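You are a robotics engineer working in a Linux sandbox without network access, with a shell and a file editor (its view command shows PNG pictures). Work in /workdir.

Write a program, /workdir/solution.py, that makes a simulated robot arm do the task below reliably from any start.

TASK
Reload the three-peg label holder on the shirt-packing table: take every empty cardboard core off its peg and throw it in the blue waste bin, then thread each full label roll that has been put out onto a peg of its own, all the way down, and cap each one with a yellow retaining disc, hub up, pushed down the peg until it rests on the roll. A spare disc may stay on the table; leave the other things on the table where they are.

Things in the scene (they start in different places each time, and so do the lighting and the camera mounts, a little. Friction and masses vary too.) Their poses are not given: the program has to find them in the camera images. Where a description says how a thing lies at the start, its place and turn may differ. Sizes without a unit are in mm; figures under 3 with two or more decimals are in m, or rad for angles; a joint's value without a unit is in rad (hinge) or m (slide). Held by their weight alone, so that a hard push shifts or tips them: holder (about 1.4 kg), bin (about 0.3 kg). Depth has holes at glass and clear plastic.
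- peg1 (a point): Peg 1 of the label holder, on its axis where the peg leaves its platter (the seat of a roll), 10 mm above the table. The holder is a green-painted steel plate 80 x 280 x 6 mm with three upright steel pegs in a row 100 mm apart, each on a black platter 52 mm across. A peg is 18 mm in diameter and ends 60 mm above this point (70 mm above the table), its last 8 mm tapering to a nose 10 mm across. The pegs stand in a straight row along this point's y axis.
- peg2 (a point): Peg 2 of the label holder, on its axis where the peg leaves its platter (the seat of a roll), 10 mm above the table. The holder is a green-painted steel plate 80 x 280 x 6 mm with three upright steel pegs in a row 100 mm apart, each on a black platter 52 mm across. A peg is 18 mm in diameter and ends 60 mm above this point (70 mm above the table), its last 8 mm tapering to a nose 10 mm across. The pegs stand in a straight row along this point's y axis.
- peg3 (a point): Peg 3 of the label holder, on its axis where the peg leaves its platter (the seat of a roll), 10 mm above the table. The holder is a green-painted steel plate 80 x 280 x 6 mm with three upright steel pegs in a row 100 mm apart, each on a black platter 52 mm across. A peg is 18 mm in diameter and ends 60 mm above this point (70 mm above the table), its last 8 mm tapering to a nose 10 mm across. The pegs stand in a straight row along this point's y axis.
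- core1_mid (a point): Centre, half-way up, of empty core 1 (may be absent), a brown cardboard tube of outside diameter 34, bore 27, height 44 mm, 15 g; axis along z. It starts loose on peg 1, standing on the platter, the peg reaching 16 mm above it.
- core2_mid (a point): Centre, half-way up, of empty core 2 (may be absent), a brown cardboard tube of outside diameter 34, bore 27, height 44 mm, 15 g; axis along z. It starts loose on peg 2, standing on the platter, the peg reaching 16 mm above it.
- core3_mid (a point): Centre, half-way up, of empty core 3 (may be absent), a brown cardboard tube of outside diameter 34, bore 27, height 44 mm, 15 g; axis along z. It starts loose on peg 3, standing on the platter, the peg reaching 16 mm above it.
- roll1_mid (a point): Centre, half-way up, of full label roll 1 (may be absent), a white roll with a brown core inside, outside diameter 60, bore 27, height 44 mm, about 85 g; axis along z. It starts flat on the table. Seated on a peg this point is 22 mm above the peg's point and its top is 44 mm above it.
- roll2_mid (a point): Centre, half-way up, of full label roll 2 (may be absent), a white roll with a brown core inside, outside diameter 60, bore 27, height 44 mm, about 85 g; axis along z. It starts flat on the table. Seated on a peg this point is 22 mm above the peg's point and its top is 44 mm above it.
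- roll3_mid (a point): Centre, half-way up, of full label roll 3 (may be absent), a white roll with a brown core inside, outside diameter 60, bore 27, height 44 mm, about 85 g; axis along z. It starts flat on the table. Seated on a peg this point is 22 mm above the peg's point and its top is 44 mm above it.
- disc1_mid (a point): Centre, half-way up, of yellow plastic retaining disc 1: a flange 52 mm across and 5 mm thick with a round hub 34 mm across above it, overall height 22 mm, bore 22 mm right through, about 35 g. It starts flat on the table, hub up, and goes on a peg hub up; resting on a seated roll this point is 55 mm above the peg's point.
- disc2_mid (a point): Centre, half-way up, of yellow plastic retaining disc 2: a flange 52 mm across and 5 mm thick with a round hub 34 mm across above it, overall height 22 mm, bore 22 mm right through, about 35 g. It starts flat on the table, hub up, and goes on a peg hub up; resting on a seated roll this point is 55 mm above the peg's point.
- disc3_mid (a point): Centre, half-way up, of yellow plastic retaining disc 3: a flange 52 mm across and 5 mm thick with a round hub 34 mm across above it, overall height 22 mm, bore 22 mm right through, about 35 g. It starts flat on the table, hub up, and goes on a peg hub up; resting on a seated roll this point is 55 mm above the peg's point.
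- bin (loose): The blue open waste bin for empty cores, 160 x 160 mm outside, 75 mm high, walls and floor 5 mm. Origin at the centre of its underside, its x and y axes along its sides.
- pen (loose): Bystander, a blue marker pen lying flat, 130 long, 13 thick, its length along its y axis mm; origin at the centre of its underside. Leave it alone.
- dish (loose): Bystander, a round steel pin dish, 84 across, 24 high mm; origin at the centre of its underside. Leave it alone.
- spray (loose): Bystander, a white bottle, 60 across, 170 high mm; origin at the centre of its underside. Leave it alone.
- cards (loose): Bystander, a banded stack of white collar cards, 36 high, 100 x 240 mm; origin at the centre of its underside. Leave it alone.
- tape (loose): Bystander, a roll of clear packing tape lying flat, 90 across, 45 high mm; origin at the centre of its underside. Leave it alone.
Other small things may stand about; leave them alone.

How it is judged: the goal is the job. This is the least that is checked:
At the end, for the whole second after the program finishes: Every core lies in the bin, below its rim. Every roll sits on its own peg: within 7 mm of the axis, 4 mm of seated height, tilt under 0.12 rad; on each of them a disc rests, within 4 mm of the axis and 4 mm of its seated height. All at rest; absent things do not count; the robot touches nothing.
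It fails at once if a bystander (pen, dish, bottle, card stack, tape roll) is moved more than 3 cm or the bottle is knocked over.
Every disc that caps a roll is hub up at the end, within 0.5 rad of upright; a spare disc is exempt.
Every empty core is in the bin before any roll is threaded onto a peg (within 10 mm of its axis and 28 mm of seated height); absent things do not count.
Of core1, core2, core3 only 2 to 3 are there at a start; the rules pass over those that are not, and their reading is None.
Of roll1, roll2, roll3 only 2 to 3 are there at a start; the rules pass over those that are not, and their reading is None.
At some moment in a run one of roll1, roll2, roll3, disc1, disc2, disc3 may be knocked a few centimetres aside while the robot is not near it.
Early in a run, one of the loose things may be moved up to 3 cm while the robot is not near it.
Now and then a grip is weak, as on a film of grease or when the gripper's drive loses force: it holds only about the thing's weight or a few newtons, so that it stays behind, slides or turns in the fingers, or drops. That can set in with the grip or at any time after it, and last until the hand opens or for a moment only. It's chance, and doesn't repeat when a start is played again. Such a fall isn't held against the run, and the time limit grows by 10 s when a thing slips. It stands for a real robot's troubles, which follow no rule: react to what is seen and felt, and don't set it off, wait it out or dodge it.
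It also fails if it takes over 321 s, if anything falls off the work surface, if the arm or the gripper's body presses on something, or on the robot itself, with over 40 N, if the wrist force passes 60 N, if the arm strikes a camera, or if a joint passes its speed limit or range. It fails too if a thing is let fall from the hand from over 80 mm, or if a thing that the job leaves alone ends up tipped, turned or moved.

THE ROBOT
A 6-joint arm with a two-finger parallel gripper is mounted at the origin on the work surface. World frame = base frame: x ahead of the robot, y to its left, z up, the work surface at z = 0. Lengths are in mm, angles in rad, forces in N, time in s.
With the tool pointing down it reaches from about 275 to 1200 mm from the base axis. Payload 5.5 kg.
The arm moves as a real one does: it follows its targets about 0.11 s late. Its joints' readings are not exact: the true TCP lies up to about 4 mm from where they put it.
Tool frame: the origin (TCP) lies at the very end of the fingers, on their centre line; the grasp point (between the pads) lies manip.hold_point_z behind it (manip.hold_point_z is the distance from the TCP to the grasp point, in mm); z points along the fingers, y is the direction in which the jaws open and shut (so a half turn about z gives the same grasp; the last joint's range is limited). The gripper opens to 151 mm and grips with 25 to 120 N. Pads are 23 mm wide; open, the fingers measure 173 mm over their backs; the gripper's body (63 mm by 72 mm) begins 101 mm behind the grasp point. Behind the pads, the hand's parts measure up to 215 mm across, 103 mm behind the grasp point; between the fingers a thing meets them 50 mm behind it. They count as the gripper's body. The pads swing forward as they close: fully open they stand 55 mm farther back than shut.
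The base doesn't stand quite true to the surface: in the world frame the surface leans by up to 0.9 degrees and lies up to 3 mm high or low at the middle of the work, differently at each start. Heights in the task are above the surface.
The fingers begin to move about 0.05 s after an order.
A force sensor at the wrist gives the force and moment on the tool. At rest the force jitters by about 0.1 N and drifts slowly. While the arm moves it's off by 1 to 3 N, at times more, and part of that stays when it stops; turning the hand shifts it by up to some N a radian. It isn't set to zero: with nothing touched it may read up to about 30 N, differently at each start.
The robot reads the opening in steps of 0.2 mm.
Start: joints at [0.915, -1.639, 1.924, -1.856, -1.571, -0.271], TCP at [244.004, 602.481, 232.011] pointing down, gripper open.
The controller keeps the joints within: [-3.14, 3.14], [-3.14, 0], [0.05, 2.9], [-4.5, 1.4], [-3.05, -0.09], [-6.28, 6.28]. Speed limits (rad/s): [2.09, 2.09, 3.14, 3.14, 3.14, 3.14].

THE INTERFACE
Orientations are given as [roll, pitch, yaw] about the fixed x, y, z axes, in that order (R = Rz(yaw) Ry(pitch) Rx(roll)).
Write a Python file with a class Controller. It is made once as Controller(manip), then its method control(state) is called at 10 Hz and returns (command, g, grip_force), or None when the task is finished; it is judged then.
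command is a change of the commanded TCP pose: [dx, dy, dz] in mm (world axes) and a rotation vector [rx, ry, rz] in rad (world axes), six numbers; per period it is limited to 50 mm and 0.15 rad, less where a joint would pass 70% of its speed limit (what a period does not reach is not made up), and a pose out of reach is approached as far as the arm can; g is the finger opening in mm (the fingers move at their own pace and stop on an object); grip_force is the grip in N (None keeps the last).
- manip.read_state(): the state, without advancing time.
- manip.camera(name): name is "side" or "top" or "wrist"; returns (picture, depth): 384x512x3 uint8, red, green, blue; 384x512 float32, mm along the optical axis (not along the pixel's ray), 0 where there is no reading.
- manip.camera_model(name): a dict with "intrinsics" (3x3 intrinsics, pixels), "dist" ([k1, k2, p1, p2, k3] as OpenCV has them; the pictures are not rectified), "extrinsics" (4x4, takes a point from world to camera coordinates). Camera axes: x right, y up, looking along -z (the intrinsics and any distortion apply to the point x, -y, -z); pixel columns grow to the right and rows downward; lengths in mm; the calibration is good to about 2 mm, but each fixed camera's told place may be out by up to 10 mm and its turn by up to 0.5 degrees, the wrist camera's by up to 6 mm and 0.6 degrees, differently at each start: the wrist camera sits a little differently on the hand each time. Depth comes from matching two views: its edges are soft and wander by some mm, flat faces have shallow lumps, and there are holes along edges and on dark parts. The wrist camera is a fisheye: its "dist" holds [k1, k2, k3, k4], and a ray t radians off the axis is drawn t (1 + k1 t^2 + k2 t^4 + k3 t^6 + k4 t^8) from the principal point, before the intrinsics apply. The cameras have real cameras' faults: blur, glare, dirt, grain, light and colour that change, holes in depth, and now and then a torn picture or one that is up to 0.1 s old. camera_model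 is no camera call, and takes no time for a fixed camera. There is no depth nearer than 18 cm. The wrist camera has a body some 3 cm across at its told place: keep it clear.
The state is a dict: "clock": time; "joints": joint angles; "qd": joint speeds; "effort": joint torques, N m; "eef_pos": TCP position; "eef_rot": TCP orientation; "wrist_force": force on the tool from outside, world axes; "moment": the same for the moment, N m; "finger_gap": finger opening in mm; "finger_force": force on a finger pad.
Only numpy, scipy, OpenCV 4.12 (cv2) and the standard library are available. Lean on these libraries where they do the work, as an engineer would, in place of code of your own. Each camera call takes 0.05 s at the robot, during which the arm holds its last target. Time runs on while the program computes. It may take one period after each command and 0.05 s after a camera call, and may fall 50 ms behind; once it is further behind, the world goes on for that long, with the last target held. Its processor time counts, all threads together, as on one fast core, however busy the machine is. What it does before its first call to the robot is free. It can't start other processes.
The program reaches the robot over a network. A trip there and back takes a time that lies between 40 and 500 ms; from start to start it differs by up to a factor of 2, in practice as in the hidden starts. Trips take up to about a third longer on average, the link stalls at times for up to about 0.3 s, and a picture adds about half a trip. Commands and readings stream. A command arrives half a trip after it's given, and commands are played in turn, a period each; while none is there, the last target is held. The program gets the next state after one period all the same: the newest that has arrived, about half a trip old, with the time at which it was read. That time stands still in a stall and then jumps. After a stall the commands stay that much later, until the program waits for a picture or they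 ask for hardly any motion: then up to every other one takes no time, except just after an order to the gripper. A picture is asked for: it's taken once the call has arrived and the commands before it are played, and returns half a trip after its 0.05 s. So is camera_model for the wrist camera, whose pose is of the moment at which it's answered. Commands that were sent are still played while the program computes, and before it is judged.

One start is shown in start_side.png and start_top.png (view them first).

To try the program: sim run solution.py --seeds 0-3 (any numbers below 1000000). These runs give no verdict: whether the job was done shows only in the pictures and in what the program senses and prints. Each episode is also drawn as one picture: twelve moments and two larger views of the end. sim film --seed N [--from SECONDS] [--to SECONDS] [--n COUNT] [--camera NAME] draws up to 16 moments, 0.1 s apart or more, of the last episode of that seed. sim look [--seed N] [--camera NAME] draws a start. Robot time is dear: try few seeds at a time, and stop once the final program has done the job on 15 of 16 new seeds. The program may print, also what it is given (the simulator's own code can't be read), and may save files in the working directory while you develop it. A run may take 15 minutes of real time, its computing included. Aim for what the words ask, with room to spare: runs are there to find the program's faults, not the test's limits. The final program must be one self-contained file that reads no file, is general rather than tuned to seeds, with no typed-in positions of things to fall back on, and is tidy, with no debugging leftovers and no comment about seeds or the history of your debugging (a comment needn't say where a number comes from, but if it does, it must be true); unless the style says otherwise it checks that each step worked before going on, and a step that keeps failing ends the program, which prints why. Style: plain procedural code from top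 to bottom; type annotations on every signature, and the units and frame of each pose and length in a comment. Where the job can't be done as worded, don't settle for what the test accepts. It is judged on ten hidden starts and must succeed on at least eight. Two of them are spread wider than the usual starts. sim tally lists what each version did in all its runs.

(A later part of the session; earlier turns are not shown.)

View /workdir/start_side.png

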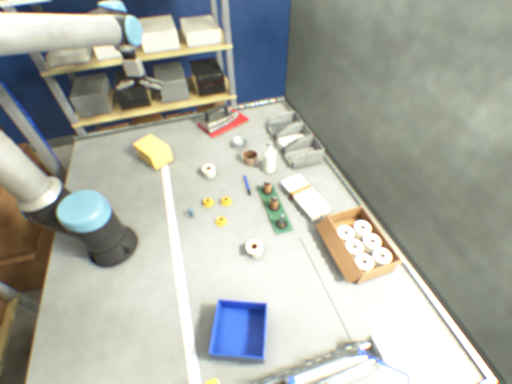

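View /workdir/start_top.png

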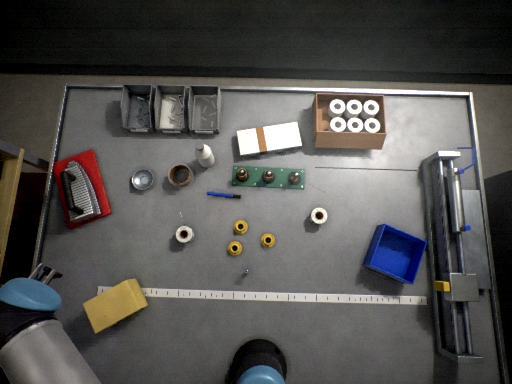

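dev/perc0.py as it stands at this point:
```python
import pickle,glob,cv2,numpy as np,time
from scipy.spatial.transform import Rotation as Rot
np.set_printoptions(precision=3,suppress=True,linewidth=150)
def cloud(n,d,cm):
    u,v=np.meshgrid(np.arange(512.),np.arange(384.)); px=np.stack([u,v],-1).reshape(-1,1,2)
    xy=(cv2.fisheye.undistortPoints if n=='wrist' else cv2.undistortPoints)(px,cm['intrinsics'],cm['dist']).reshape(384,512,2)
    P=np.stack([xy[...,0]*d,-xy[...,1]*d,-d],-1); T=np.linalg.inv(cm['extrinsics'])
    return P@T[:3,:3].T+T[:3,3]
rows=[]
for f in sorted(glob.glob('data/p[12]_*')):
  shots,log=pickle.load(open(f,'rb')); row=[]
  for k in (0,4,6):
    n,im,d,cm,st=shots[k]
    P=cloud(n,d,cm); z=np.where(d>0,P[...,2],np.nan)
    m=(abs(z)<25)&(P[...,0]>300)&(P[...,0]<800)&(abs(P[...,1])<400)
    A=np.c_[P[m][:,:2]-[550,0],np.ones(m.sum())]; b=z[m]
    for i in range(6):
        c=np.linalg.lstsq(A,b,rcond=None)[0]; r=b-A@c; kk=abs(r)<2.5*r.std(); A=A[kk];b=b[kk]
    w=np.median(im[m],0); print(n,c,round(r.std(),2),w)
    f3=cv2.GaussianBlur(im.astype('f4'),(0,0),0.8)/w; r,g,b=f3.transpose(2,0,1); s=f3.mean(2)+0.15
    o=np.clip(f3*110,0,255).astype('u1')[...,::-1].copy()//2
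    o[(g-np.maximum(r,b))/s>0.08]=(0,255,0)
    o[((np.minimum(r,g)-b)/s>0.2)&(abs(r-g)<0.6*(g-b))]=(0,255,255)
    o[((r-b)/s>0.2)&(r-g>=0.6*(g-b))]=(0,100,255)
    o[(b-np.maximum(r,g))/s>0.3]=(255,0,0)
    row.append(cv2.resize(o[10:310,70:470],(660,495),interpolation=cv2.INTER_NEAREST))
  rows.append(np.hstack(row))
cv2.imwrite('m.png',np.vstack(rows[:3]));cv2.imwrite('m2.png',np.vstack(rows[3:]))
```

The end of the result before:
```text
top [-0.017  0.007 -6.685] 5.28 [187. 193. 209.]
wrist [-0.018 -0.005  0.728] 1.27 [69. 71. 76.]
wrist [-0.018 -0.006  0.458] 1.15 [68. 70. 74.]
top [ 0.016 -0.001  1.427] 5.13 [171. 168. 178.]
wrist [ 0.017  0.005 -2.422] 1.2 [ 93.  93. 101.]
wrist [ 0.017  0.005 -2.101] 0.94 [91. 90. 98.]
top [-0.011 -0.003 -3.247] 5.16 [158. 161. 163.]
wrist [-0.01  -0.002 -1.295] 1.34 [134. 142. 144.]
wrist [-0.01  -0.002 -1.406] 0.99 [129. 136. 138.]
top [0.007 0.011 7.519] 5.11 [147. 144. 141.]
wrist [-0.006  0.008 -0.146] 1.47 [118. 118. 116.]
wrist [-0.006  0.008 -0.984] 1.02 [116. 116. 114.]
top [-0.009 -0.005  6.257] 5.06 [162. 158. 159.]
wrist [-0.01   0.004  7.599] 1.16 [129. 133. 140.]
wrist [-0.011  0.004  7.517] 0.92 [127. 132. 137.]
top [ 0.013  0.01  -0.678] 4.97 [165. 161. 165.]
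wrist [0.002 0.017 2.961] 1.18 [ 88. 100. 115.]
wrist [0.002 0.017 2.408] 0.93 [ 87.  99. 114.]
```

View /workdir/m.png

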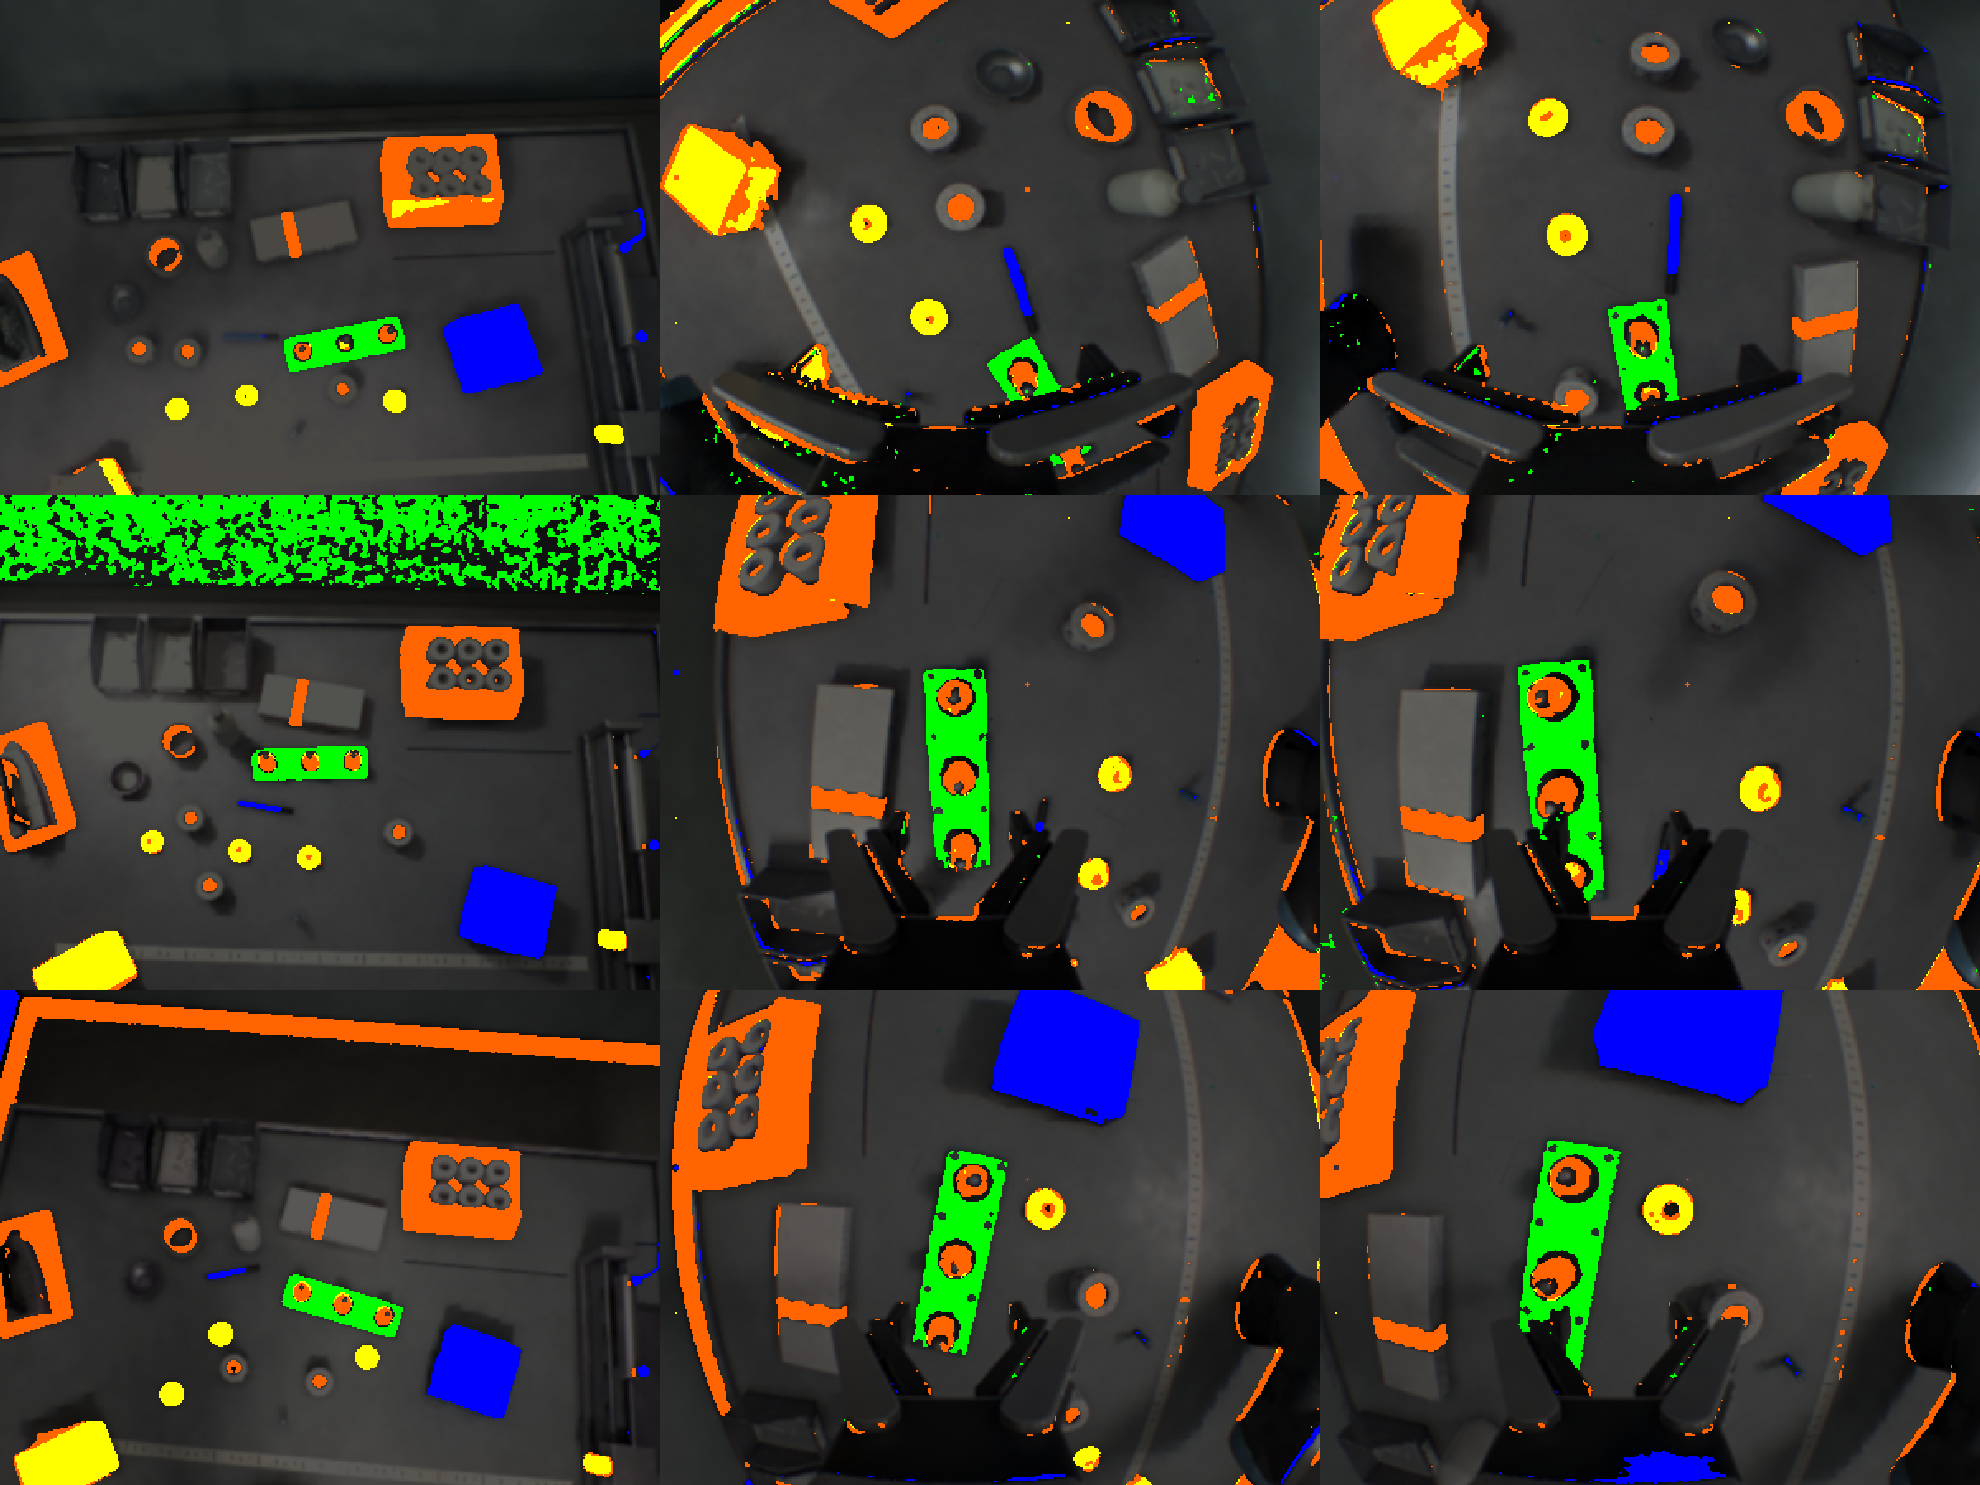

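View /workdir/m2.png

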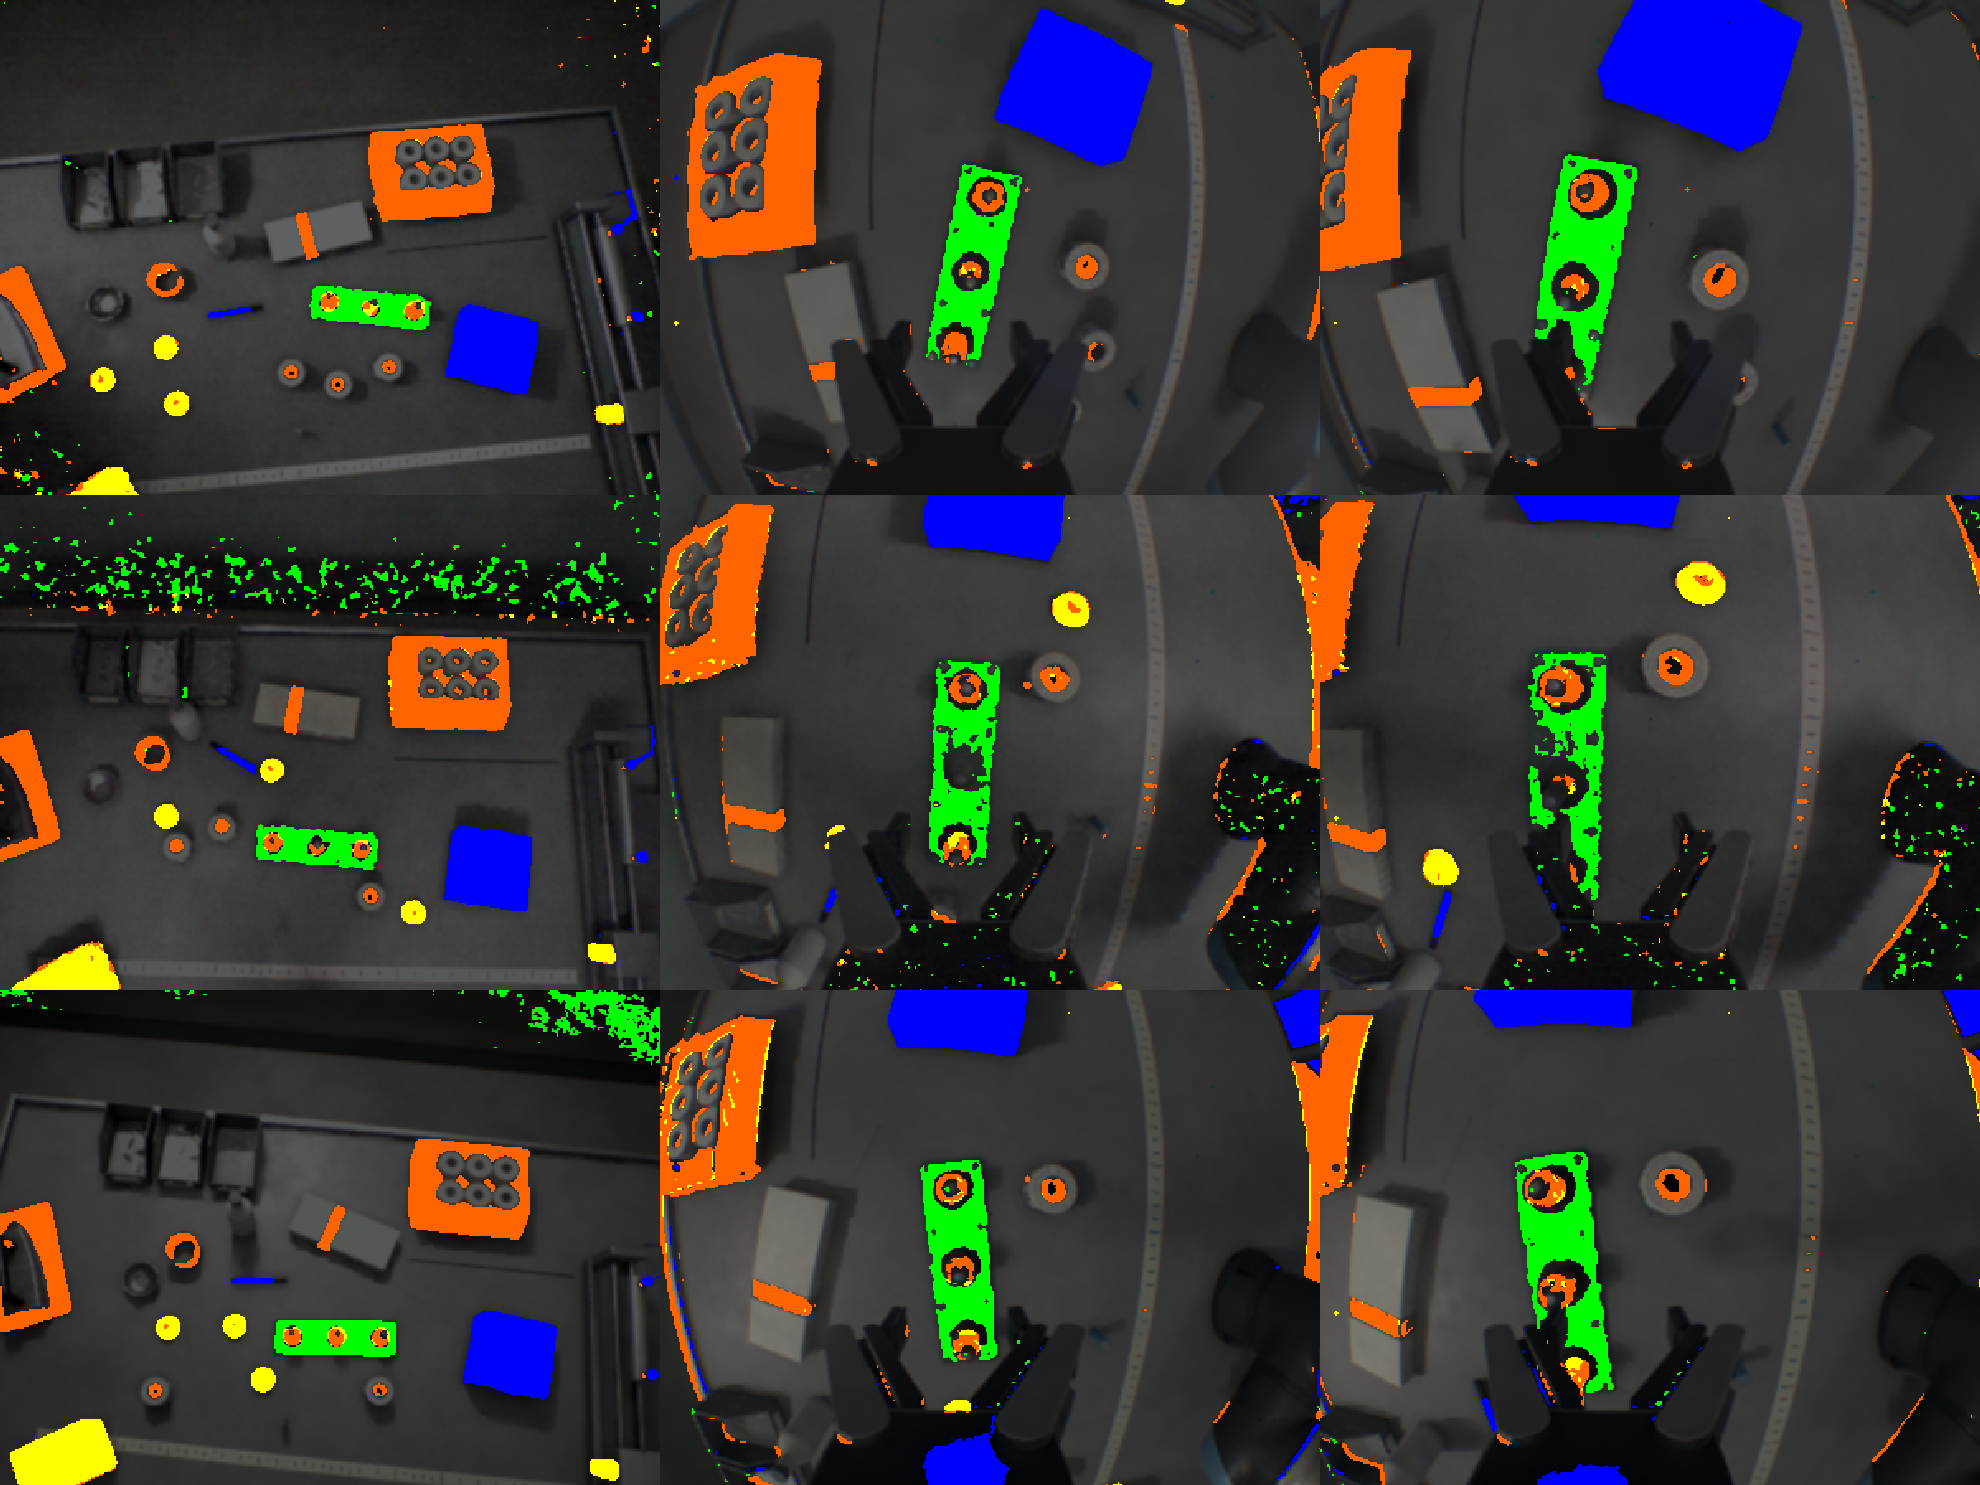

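```bash
cd /workdir; cat > dev/a_head.py <<'E'
"""Reload the three-peg label holder: cores into the bin, rolls onto the pegs, a disc on each roll.

The top camera gives the overview. The wrist camera, calibrated on the holder at the start, measures
each thing just before it is gripped or placed and checks the result afterwards.

Units: mm, rad, N, s. Frames:
  world  the robot's base frame.
  table  the world frame leaned and raised onto the measured work surface: (x, y, h), h above it.
  tool   origin at the TCP, z along the fingers, y along the jaws' travel; the wrist camera is on +x.
A hand pose is [x, y, h, yaw, tilt] of the TCP in the table frame: yaw is the heading of tool x,
tilt the turn about the jaws' line away from pointing straight down (positive: camera side down).
"""
from dataclasses import dataclass, field
from typing import Any, Generator, Optional

import cv2
import numpy as np
from scipy import ndimage
from scipy.optimize import least_squares
from scipy.spatial import cKDTree
from scipy.spatial.transform import Rotation

Array = np.ndarray
Command = tuple[Array, float, float]  # TCP change (mm and rad, world), opening (mm), grip (N)
Steps = Generator[Command, None, Any]  # a procedure that yields one command per control period

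PERIOD = 0.1  # s
UP = np.array([0.0, 0.0, 1.0])

# The things, in mm; heights are above the table.
PLATE_SIZE = (280.0, 80.0)
PLATE_TOP = 6.0
PLATTER_RADIUS = 26.0
SEAT = 10.0  # top of a platter
PEG_TOP = 70.0
PEG_PITCH = 100.0
BIN_SIZE = 160.0
BIN_RIM = 75.0
BIN_FLOOR = 5.0
# Each kind as tubes about its axis: (inner radius, outer radius, bottom, top), mm from its centre.
TUBES = {
    "core": [(13.5, 17.0, -22.0, 22.0)],
    "roll": [(13.5, 30.0, -22.0, 22.0)],
    "disc": [(11.0, 26.0, -11.0, -6.0), (11.0, 17.0, -11.0, 11.0)],
}
RADIUS = {"core": 17.0, "roll": 30.0, "disc": 26.0}
HALF_HEIGHT = {"core": 22.0, "roll": 22.0, "disc": 11.0}
SEATED = {"core": 32.0, "roll": 32.0, "disc": 65.0}  # height of the centre when on a peg

# The height map: square cells over the arm's working area, in the table frame (mm).
MAP_ORIGIN = np.array([100.0, -800.0])
MAP_CELL = 4.0
MAP_SHAPE = (250, 400)


class Setback(Exception):
    """A step did not work and may be tried again."""


class Failure(Exception):
    """The job cannot go on."""


@dataclass
class View:
    """One picture with its depth, referred to the table."""
    colour: Array  # rows x columns x RGB, scaled so that the table is (1, 1, 1)
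    points: Array  # rows x columns x 3, mm, table frame; NaN without depth
    table: Array  # 4x4, table frame to world frame, mm
    camera: Array  # 4x4, camera frame (x right, y down, z ahead) to table frame, mm
    model: dict  # the camera's intrinsics and distortion


@dataclass
class Thing:
    """A core, roll or disc."""
    kind: str
    centre: Array  # mm, table frame
    axis: Array  # unit vector, table frame; a disc's points from flange to hub


@dataclass
class Outline:
    """A rectangle on the table: the holder or the bin."""
    centre: Array  # (x, y), mm, table frame
    heading: float  # of the long side, rad, table frame


# ---------------------------------------------------------------- geometry

def apply(transform: Array, points: Array) -> Array:
    """Points (... x 3, mm) taken through a 4x4 transform."""
    return points @ transform[:3, :3].T + transform[:3, 3]


def rigid(rotation: Rotation, shift: Array) -> Array:
    """The 4x4 transform that rotates, then shifts (mm)."""
    transform = np.eye(4)
    transform[:3, :3] = rotation.as_matrix()
    transform[:3, 3] = shift
    return transform


def direction(heading: Any) -> Array:
    """Horizontal unit vectors (x, y) for one heading or several (rad)."""
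    return np.stack([np.cos(heading), np.sin(heading)], axis=-1)


def lean_of(thing: Thing) -> float:
    """Angle (rad) between a thing's axis and the table's normal."""
    return float(np.arccos(np.clip(thing.axis[2], -1.0, 1.0)))


def extent(kind: str, axis_h: float) -> float:
    """How far (mm) a thing reaches above its centre when its unit axis has this upward part."""
    across = np.sqrt(max(0.0, 1.0 - axis_h ** 2))
    return max(outer * across + max(low * axis_h, high * axis_h) for _, outer, low, high in TUBES[kind])


def surface_distance(thing: Thing, points: Array) -> Array:
    """Signed distance (mm, negative inside) of points (mm, table frame) from a thing's surface."""
    offset = points - thing.centre
    along = offset @ thing.axis
    radius = np.linalg.norm(offset - along[:, None] * thing.axis, axis=1)
    distances = []
    for inner, outer, low, high in TUBES[thing.kind]:
        a = np.maximum(inner - radius, radius - outer)
        b = np.maximum(low - along, along - high)
        distances.append(np.hypot(np.maximum(a, 0), np.maximum(b, 0)) + np.minimum(np.maximum(a, b), 0))
    return np.min(distances, axis=0)


def pegs_of(holder: Outline) -> Array:
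    """The three pegs' (x, y), mm, table frame."""
    return holder.centre + np.outer([-PEG_PITCH, 0.0, PEG_PITCH], direction(holder.heading))


def within(outline: Outline, xy: Array) -> Array:
    """Positions (mm, table frame) in an outline's own axes (mm, along and across)."""
    return (xy - outline.centre) @ direction(outline.heading + np.array([0.0, np.pi / 2])).T


# ---------------------------------------------------------------- pictures

def pixel_rays(model: dict, shape: tuple[int, int]) -> Array:
    """Each pixel's ray at unit depth, in the camera frame (x right, y down, z ahead)."""
    pixels = np.indices(shape, dtype=float)[::-1].reshape(2, -1).T[:, None].copy()
    undistort = cv2.fisheye.undistortPoints if len(model["dist"]) == 4 else cv2.undistortPoints
    flat = undistort(pixels, model["intrinsics"], model["dist"]).reshape(*shape, 2)
    return np.dstack([flat, np.ones(shape)]).astype(np.float32)


def camera_pose(model: dict) -> Array:
    """4x4, camera frame (x right, y down, z ahead) to world frame, mm."""
    return np.linalg.inv(model["extrinsics"]) @ np.diag([1.0, -1.0, -1.0, 1.0])


def fit_table(points: Array) -> Array:
    """4x4, table frame to world frame, from points (mm, world frame) that mostly lie on the table."""
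    design = np.column_stack([points[:, :2], np.ones(len(points))])
    residual = points[:, 2] - np.percentile(points[:, 2], 35)
    for band in (14.0, 8.0, 5.0, 3.0, 3.0):  # mm
        near = np.abs(residual) < band
        plane = np.linalg.lstsq(design[near], points[near, 2], rcond=None)[0]
        residual = points[:, 2] - design @ plane
    return rigid(Rotation.from_rotvec([plane[1], -plane[0], 0.0]), plane[2] * UP)


def make_view(picture: Array, depth: Array, model: dict, camera: Array, span: float) -> View:
    """Refer a picture to the table within span (mm) of the camera (4x4, camera to world frame)."""
    depth = cv2.medianBlur(depth, 3)
    local = model["rays"] * np.where(depth > 0, depth, np.nan)[..., None]
    sample = apply(camera, local[::4, ::4])
    on_table = (np.abs(sample[..., 2]) < 35) & (np.linalg.norm(sample[..., :2] - camera[:2, 3], axis=-1) < span)
    if on_table.sum() < 200:
        raise Setback("the camera does not see the table")
    table = fit_table(sample[on_table])
    camera = np.linalg.inv(table) @ camera
    white = np.maximum(np.median(picture[::4, ::4][on_table], axis=0), 1.0).astype(np.float32)
    colour = cv2.GaussianBlur(picture.astype(np.float32), (0, 0), 0.7) / white
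    return View(colour, apply(camera.astype(np.float32), local), table, camera, model)


def tint(colour: Array, name: str) -> Array:
    """How strongly colours (... x RGB, table = 1) show a hue; about 0 for grey."""
    red, green, blue = np.moveaxis(colour, -1, 0)
    amount = {"green": lambda: green - (2 * red + blue) / 3,
              "blue": lambda: blue - np.maximum(red, green),
              "yellow": lambda: np.minimum(red, green) - blue,
              "brown": lambda: red - blue}[name]()
    return amount / ((red + green + blue) / 3 + 0.15)


def coloured(colour: Array, name: str) -> Array:
    """Which colours (... x RGB, table = 1) are those of the holder, the bin or a kind of thing."""
    red, green, blue = np.moveaxis(colour, -1, 0)
    reddish = red - green > 0.6 * (green - blue)
    if name == "holder":
        return (tint(colour, "green") > 0.1) & (green > blue) & (green - red > 0.5 * (green - blue))
    if name == "bin":
        return tint(colour, "blue") > 0.25
    if name == "disc":
        return (tint(colour, "yellow") > 0.2) & ~reddish & (green - red < 0.5 * (green - blue))
    if name == "core":
        return (tint(colour, "brown") > 0.2) & reddish
    return ~coloured(colour, "bin") & ~coloured(colour, "disc")


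def points_near(view: View, xy: Array, radius: float, name: Optional[str] = None) -> Array:
    """The points (mm, table frame) within radius (mm) of xy, all or those coloured like name."""
    near = np.hypot(view.points[..., 0] - xy[0], view.points[..., 1] - xy[1]) < radius
    points = view.points[near].astype(float)
    return points if name is None else points[coloured(view.colour[near], name)]


def height_map(points: Array) -> Array:
    """The highest point (mm, table frame) in each map cell; NaN where there is none."""
    cells = np.round((points[:, :2] - MAP_ORIGIN) / MAP_CELL).astype(int)
    inside = np.all((cells >= 0) & (cells < MAP_SHAPE), axis=1)
    heights = np.full(MAP_SHAPE, -np.inf)
    np.maximum.at(heights, tuple(cells[inside].T), points[inside, 2])
    return np.where(np.isfinite(heights), heights, np.nan)


def footprint(points: Array) -> Array:
    """Map cells covered by points (mm, table frame), as 0 or 1, with pinholes closed."""
    covered = np.isfinite(height_map(points)).astype(np.float32)
    return cv2.morphologyEx(covered, cv2.MORPH_CLOSE, np.ones((3, 3), np.uint8))


def ring_mean(cells: Array, inner: float, outer: float) -> Array:
    """Mean of a map over the ring between two radii (mm) about each cell."""
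    reach = int(outer / MAP_CELL)
    radius = MAP_CELL * np.hypot(*np.mgrid[-reach:reach + 1, -reach:reach + 1])
    kernel = ((radius >= inner) & (radius <= outer)).astype(np.float32)
    return cv2.filter2D(cells, -1, kernel / kernel.sum())


# ---------------------------------------------------------------- finding things

def find_outline(view: View, name: str, size: tuple[float, float], low: float, high: float) -> Outline:
    """The rectangle of this colour and size (mm), from its points between two heights (mm)."""
    points = view.points[(view.points[..., 2] > low) & (view.points[..., 2] < high) & coloured(view.colour, name)]
    covered = footprint(points)
    labels, _ = ndimage.label(cv2.dilate(covered, np.ones((3, 3), np.uint8)))
    best, least = None, 45.0  # mm of summed size error
    for label in np.flatnonzero(np.bincount(labels[covered > 0]) > 60):
        xy = np.argwhere((labels == label) & (covered > 0)) * MAP_CELL + MAP_ORIGIN
        centre, sides, degrees = cv2.minAreaRect(xy.astype(np.float32))
        error = abs(max(sides) - size[0]) + abs(min(sides) - size[1])
        if error < least:
            best, least = Outline(np.array(centre), np.radians(degrees + 90 * (sides[1] > sides[0]))), error
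    if best is None:
        raise Setback(f"the {name} is not seen")
    return best


def find_spots(view: View, kind: str, xy: Array, radius: float) -> list[Array]:
    """Places (x, y in mm, table frame) within radius (mm) of xy that look like a thing of a kind."""
    low, high = {"core": (16.0, 66.0), "roll": (39.5, 80.0), "disc": (-8.0, 100.0)}[kind]  # mm
    size = RADIUS[kind]
    points = points_near(view, xy, radius + 2 * size, kind)
    body = footprint(points[(points[:, 2] > low) & (points[:, 2] < high)])
    if kind != "disc":
        points = points_near(view, xy, radius + 2 * size, "roll")
        points = points[points[:, 2] > 25]
    # A thing fills a circle of its own size and leaves most of the ring around that empty.
    score = ring_mean(body, 0.0, size) - 1.5 * ring_mean(footprint(points), size + 6, size + 16)
    score = cv2.GaussianBlur(score, (0, 0), 1.0)
    spots = []
    for cell in sorted(np.argwhere((score > 0.3) & (score == ndimage.maximum_filter(score, 7))),
                       key=lambda peak: -score[tuple(peak)]):
        spot = cell * MAP_CELL + MAP_ORIGIN
        if np.linalg.norm(spot - xy) < radius and all(np.linalg.norm(spot - other) > 1.5 * size for other in spots):
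            spots.append(spot)
            #DEV print('   spot', kind, spot, round(float(score[tuple(cell)]),2))
    return spots


def fit_pose(start: Thing, points: Array, top: float) -> tuple[Thing, float]:
    """The pose near start that best suits points (mm, table frame) whose top is at a height (mm).

    Also returns the misfit: the points' mean distance (mm) from the surface, each capped at 5 mm.
    """
    sideways = np.linalg.svd(start.axis[None])[2][1:]

    def posed(change: Array) -> Thing:
        axis = start.axis + change[3:] @ sideways / 25.0
        return Thing(start.kind, start.centre + change[:3], axis / np.linalg.norm(axis))

    def residuals(change: Array) -> Array:
        thing = posed(change)
        summit = thing.centre[2] + extent(thing.kind, thing.axis[2]) - top
        return np.concatenate([surface_distance(thing, points), np.full(8, summit / 2)])

    fit = least_squares(residuals, np.zeros(5), loss="soft_l1", max_nfev=15, ftol=1e-3)
    return posed(fit.x), float(np.minimum(np.abs(fit.fun), 5.0).mean())


def fit_thing(view: View, kind: str, spot: Array) -> Optional[Thing]:
    """The pose of a thing of a kind at a spot (mm, table frame), however it lies; None if none fits."""
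    points = points_near(view, spot, RADIUS[kind] + 8, kind)
    points = points[(points[:, 2] > (2.0 if kind == "disc" else 14.0)) & (points[:, 2] < 100)]
    if len(points) < 60:
        return None
    top = float(np.percentile(points[:, 2], 96))
    points = points[::max(1, len(points) // 250)]
    headings = np.arange(0.0, 2 * np.pi if kind == "disc" else np.pi, np.pi / 3)
    drooping = -0.5 if kind == "disc" else 0.0  # a disc on its side rests on flange and hub
    axes = [UP] + [-UP] * (kind == "disc") + [np.append(d, drooping) / np.hypot(1, drooping) for d in direction(headings)]
    best, least = None, 1.9  # mm
    for axis in axes:
        thing, misfit = fit_pose(Thing(kind, np.append(spot, top - extent(kind, axis[2])), axis), points, top)
        #DEV print('   fit', kind, thing.centre, thing.axis, round(misfit,2))
        if misfit < least and thing.centre[2] - extent(kind, -thing.axis[2]) > -5.0:
            best, least = thing, misfit
        if least < 1.0 and lean_of(best) < 0.12:
            break
    if best is not None and kind != "disc" and best.axis[2] < 0:
        best.axis = -best.axis
    return best


def edge_offsets(view: View, image: Array, points: Array, normals: Array, reach: float) -> Array:
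    """How far (mm) along its normal each point's strongest rising edge lies; NaN if hidden or faint.

    Points (mm) and horizontal unit normals are in the table frame; the view is the wrist camera's.
    """
    steps = np.arange(-reach, reach + 0.01, 0.25)
    samples = points[:, None] + steps[:, None] * np.pad(normals, ((0, 0), (0, 1)))[:, None]
    local = apply(np.linalg.inv(view.camera), samples).reshape(-1, 1, 3)
    pixels = cv2.fisheye.distortPoints(local[..., :2] / local[..., 2:], view.model["intrinsics"], view.model["dist"])
    where = pixels.reshape(len(points), -1, 2).transpose(2, 0, 1)[::-1]
    profiles = ndimage.map_coordinates(image, where, order=1, mode="nearest")
    slopes = ndimage.gaussian_filter1d(profiles, 4.0, axis=1, order=1, mode="nearest")
    peak, strength = slopes.argmax(axis=1), slopes.max(axis=1)
    heights = ndimage.map_coordinates(view.points[..., 2], where, order=0, cval=np.nan)
    good = np.isfinite(heights).mean(axis=1) > 0.3
    good &= ~(heights > points[:, 2:] + 14).any(axis=1) & (peak > 2) & (peak < len(steps) - 3)
    if good.any():
        good &= strength > max(0.35 * np.percentile(strength[good], 75), 0.002)
    return np.where(good, steps[peak], np.nan)


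def fit_edges(view: View, edges: list[tuple[Array, Array, Array]], pivot: Array, reach: float) -> tuple[Array, int]:
    """The move that lays model edges (image, points, normals) on the picture's, and how many points agree.

    The move is [dx, dy] (mm, table frame) and a turn (rad) about pivot (mm, table frame).
    """
    rows, offsets = [], []
    for index, (image, points, normals) in enumerate(edges):
        arm = points[:, :2] - pivot
        turning = (arm[:, 0] * normals[:, 1] - arm[:, 1] * normals[:, 0]) / 100.0
        swelling = np.tile(np.eye(len(edges))[index], (len(points), 1))  # blur shifts all of an edge alike
        rows.append(np.column_stack([normals, turning, swelling]))
        offsets.append(edge_offsets(view, image, points, normals, reach))
    design, offset = np.vstack(rows), np.concatenate(offsets)
    design, offset = design[np.isfinite(offset)], offset[np.isfinite(offset)]
    prior = np.diag([0.05, 0.05, 0.05] + [1.0] * len(edges))
    design, offset = np.vstack([design, prior]), np.pad(offset, (0, len(prior)))
    move = np.zeros(len(prior))
    for scale in (reach / 2, 0.7):  # mm
        move = least_squares(lambda m: design @ m - offset, move, loss="cauchy", f_scale=scale).x
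    agreeing = int((np.abs(design @ move - offset) < 1.2).sum()) - len(prior)
    return move[:3] / [1.0, 1.0, 100.0], agreeing


def circle(xy: Array, radius: float, height: float) -> tuple[Array, Array]:
    """Points (mm, table frame) and outward normals of a horizontal circle."""
    normals = direction(np.linspace(0.0, 2 * np.pi, 48, endpoint=False))
    return np.column_stack([xy + radius * normals, np.full(len(normals), height)]), normals


def refine_upright(view: View, thing: Thing) -> Optional[Thing]:
    """An upright roll or disc centred on its circular edges in the picture; None if they are not there."""
    centre = thing.centre.copy()
    for reach in (6.0, 3.5):  # mm
        xy, top = centre[:2], centre[2] + HALF_HEIGHT[thing.kind]
        if thing.kind == "roll":
            edges = [(view.colour[..., 2], *circle(xy, 17.0, top))]
        else:
            edges = [(view.colour[..., 1], *circle(xy, 11.0, top)),
                     (view.colour[..., 2] - view.colour[..., :2].mean(axis=-1), *circle(xy, 26.0, top - 18.5))]
        move, agreeing = fit_edges(view, edges, xy, reach)
        centre[:2] += move[:2]
    #DEV print('   ring', thing.kind, centre, centre-thing.centre, agreeing)
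    return Thing(thing.kind, centre, UP) if agreeing >= 24 else None


def refine_holder(view: View, holder: Outline, reaches: tuple[float, ...] = (6.0, 3.5)) -> Optional[Outline]:
    """The holder laid on the edges of its plate and platters, sought within reaches (mm); None if not seen."""
    not_green = -tint(view.colour, "green")
    for reach in reaches:
        points, normals = [], []
        for side in range(4):
            normal, tangent = direction(holder.heading + np.pi / 2 * np.array([side, side + 1]))
            depth, half = PLATE_SIZE[side % 2] / 2, PLATE_SIZE[1 - side % 2] / 2 - 4
            xy = holder.centre + depth * normal + np.outer(np.arange(-half, half + 1, 4.0), tangent)
            facing = (view.camera[:2, 3] - xy) @ normal > 0  # then the plate's side shows, down to the table
            points.append(np.column_stack([xy, np.where(facing, 0.0, PLATE_TOP)]))
            normals.append(np.tile(normal, (len(xy), 1)))
        platters = [circle(peg, PLATTER_RADIUS, (PLATE_TOP + SEAT) / 2) for peg in pegs_of(holder)]
        edges = [(not_green, np.vstack(points), np.vstack(normals)),
                 (view.colour[..., 1] - 0.5 * view.colour[..., 0], *map(np.vstack, zip(*platters)))]
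        move, agreeing = fit_edges(view, edges, holder.centre, reach)
        holder = Outline(holder.centre + move[:2], holder.heading + move[2])
    #DEV print('   holder', holder.centre, round(holder.heading,4), agreeing)
    return holder if agreeing >= 50 else None
E
cat > dev/t1.py <<'E'
import pickle,glob,time,re,sys
src=open('dev/a_head.py').read().replace('#DEV ','')
exec(src)
np.set_printoptions(precision=2,suppress=True,linewidth=150)
for f in sorted(glob.glob('data/p[12]_*')):
    shots,log=pickle.load(open(f,'rb')); print('=====',f)
    cm=shots[0][3]; cm['rays']=pixel_rays(cm,(384,512))
    ds=np.array([shots[0][2],shots[1][2]]); d=ds.sum(0)/np.maximum((ds>0).sum(0),1)
    t=time.time();v=make_view((shots[0][1]/2+shots[1][1]/2),d.astype('f4'),cm,camera_pose(cm),550); t1=time.time()
    H=find_outline(v,'holder',PLATE_SIZE,-10,25); B=find_outline(v,'bin',(160,160),-10,90); print(H,B); t2=time.time()
    for k in TUBES: find_spots(v,k,np.array([500,0]),900)
    print('time',t1-t,t2-t1,time.time()-t2)
E
OMP_NUM_THREADS=1 python3 dev/t1.py
```

```text
===== data/p1_1799215784.pkl
Traceback (most recent call last):
  File "/workdir/dev/t1.py", line 10, in <module>
    H=find_outline(v,'holder',PLATE_SIZE,-10,25); B=find_outline(v,'bin',(160,160),-10,90); print(H,B); t2=time.time()
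                                                    ~~~~~~~~~~~~^^^^^^^^^^^^^^^^^^^^^^^^^^
  File "<string>", line 254, in find_outline
Setback: the bin is not seen
```

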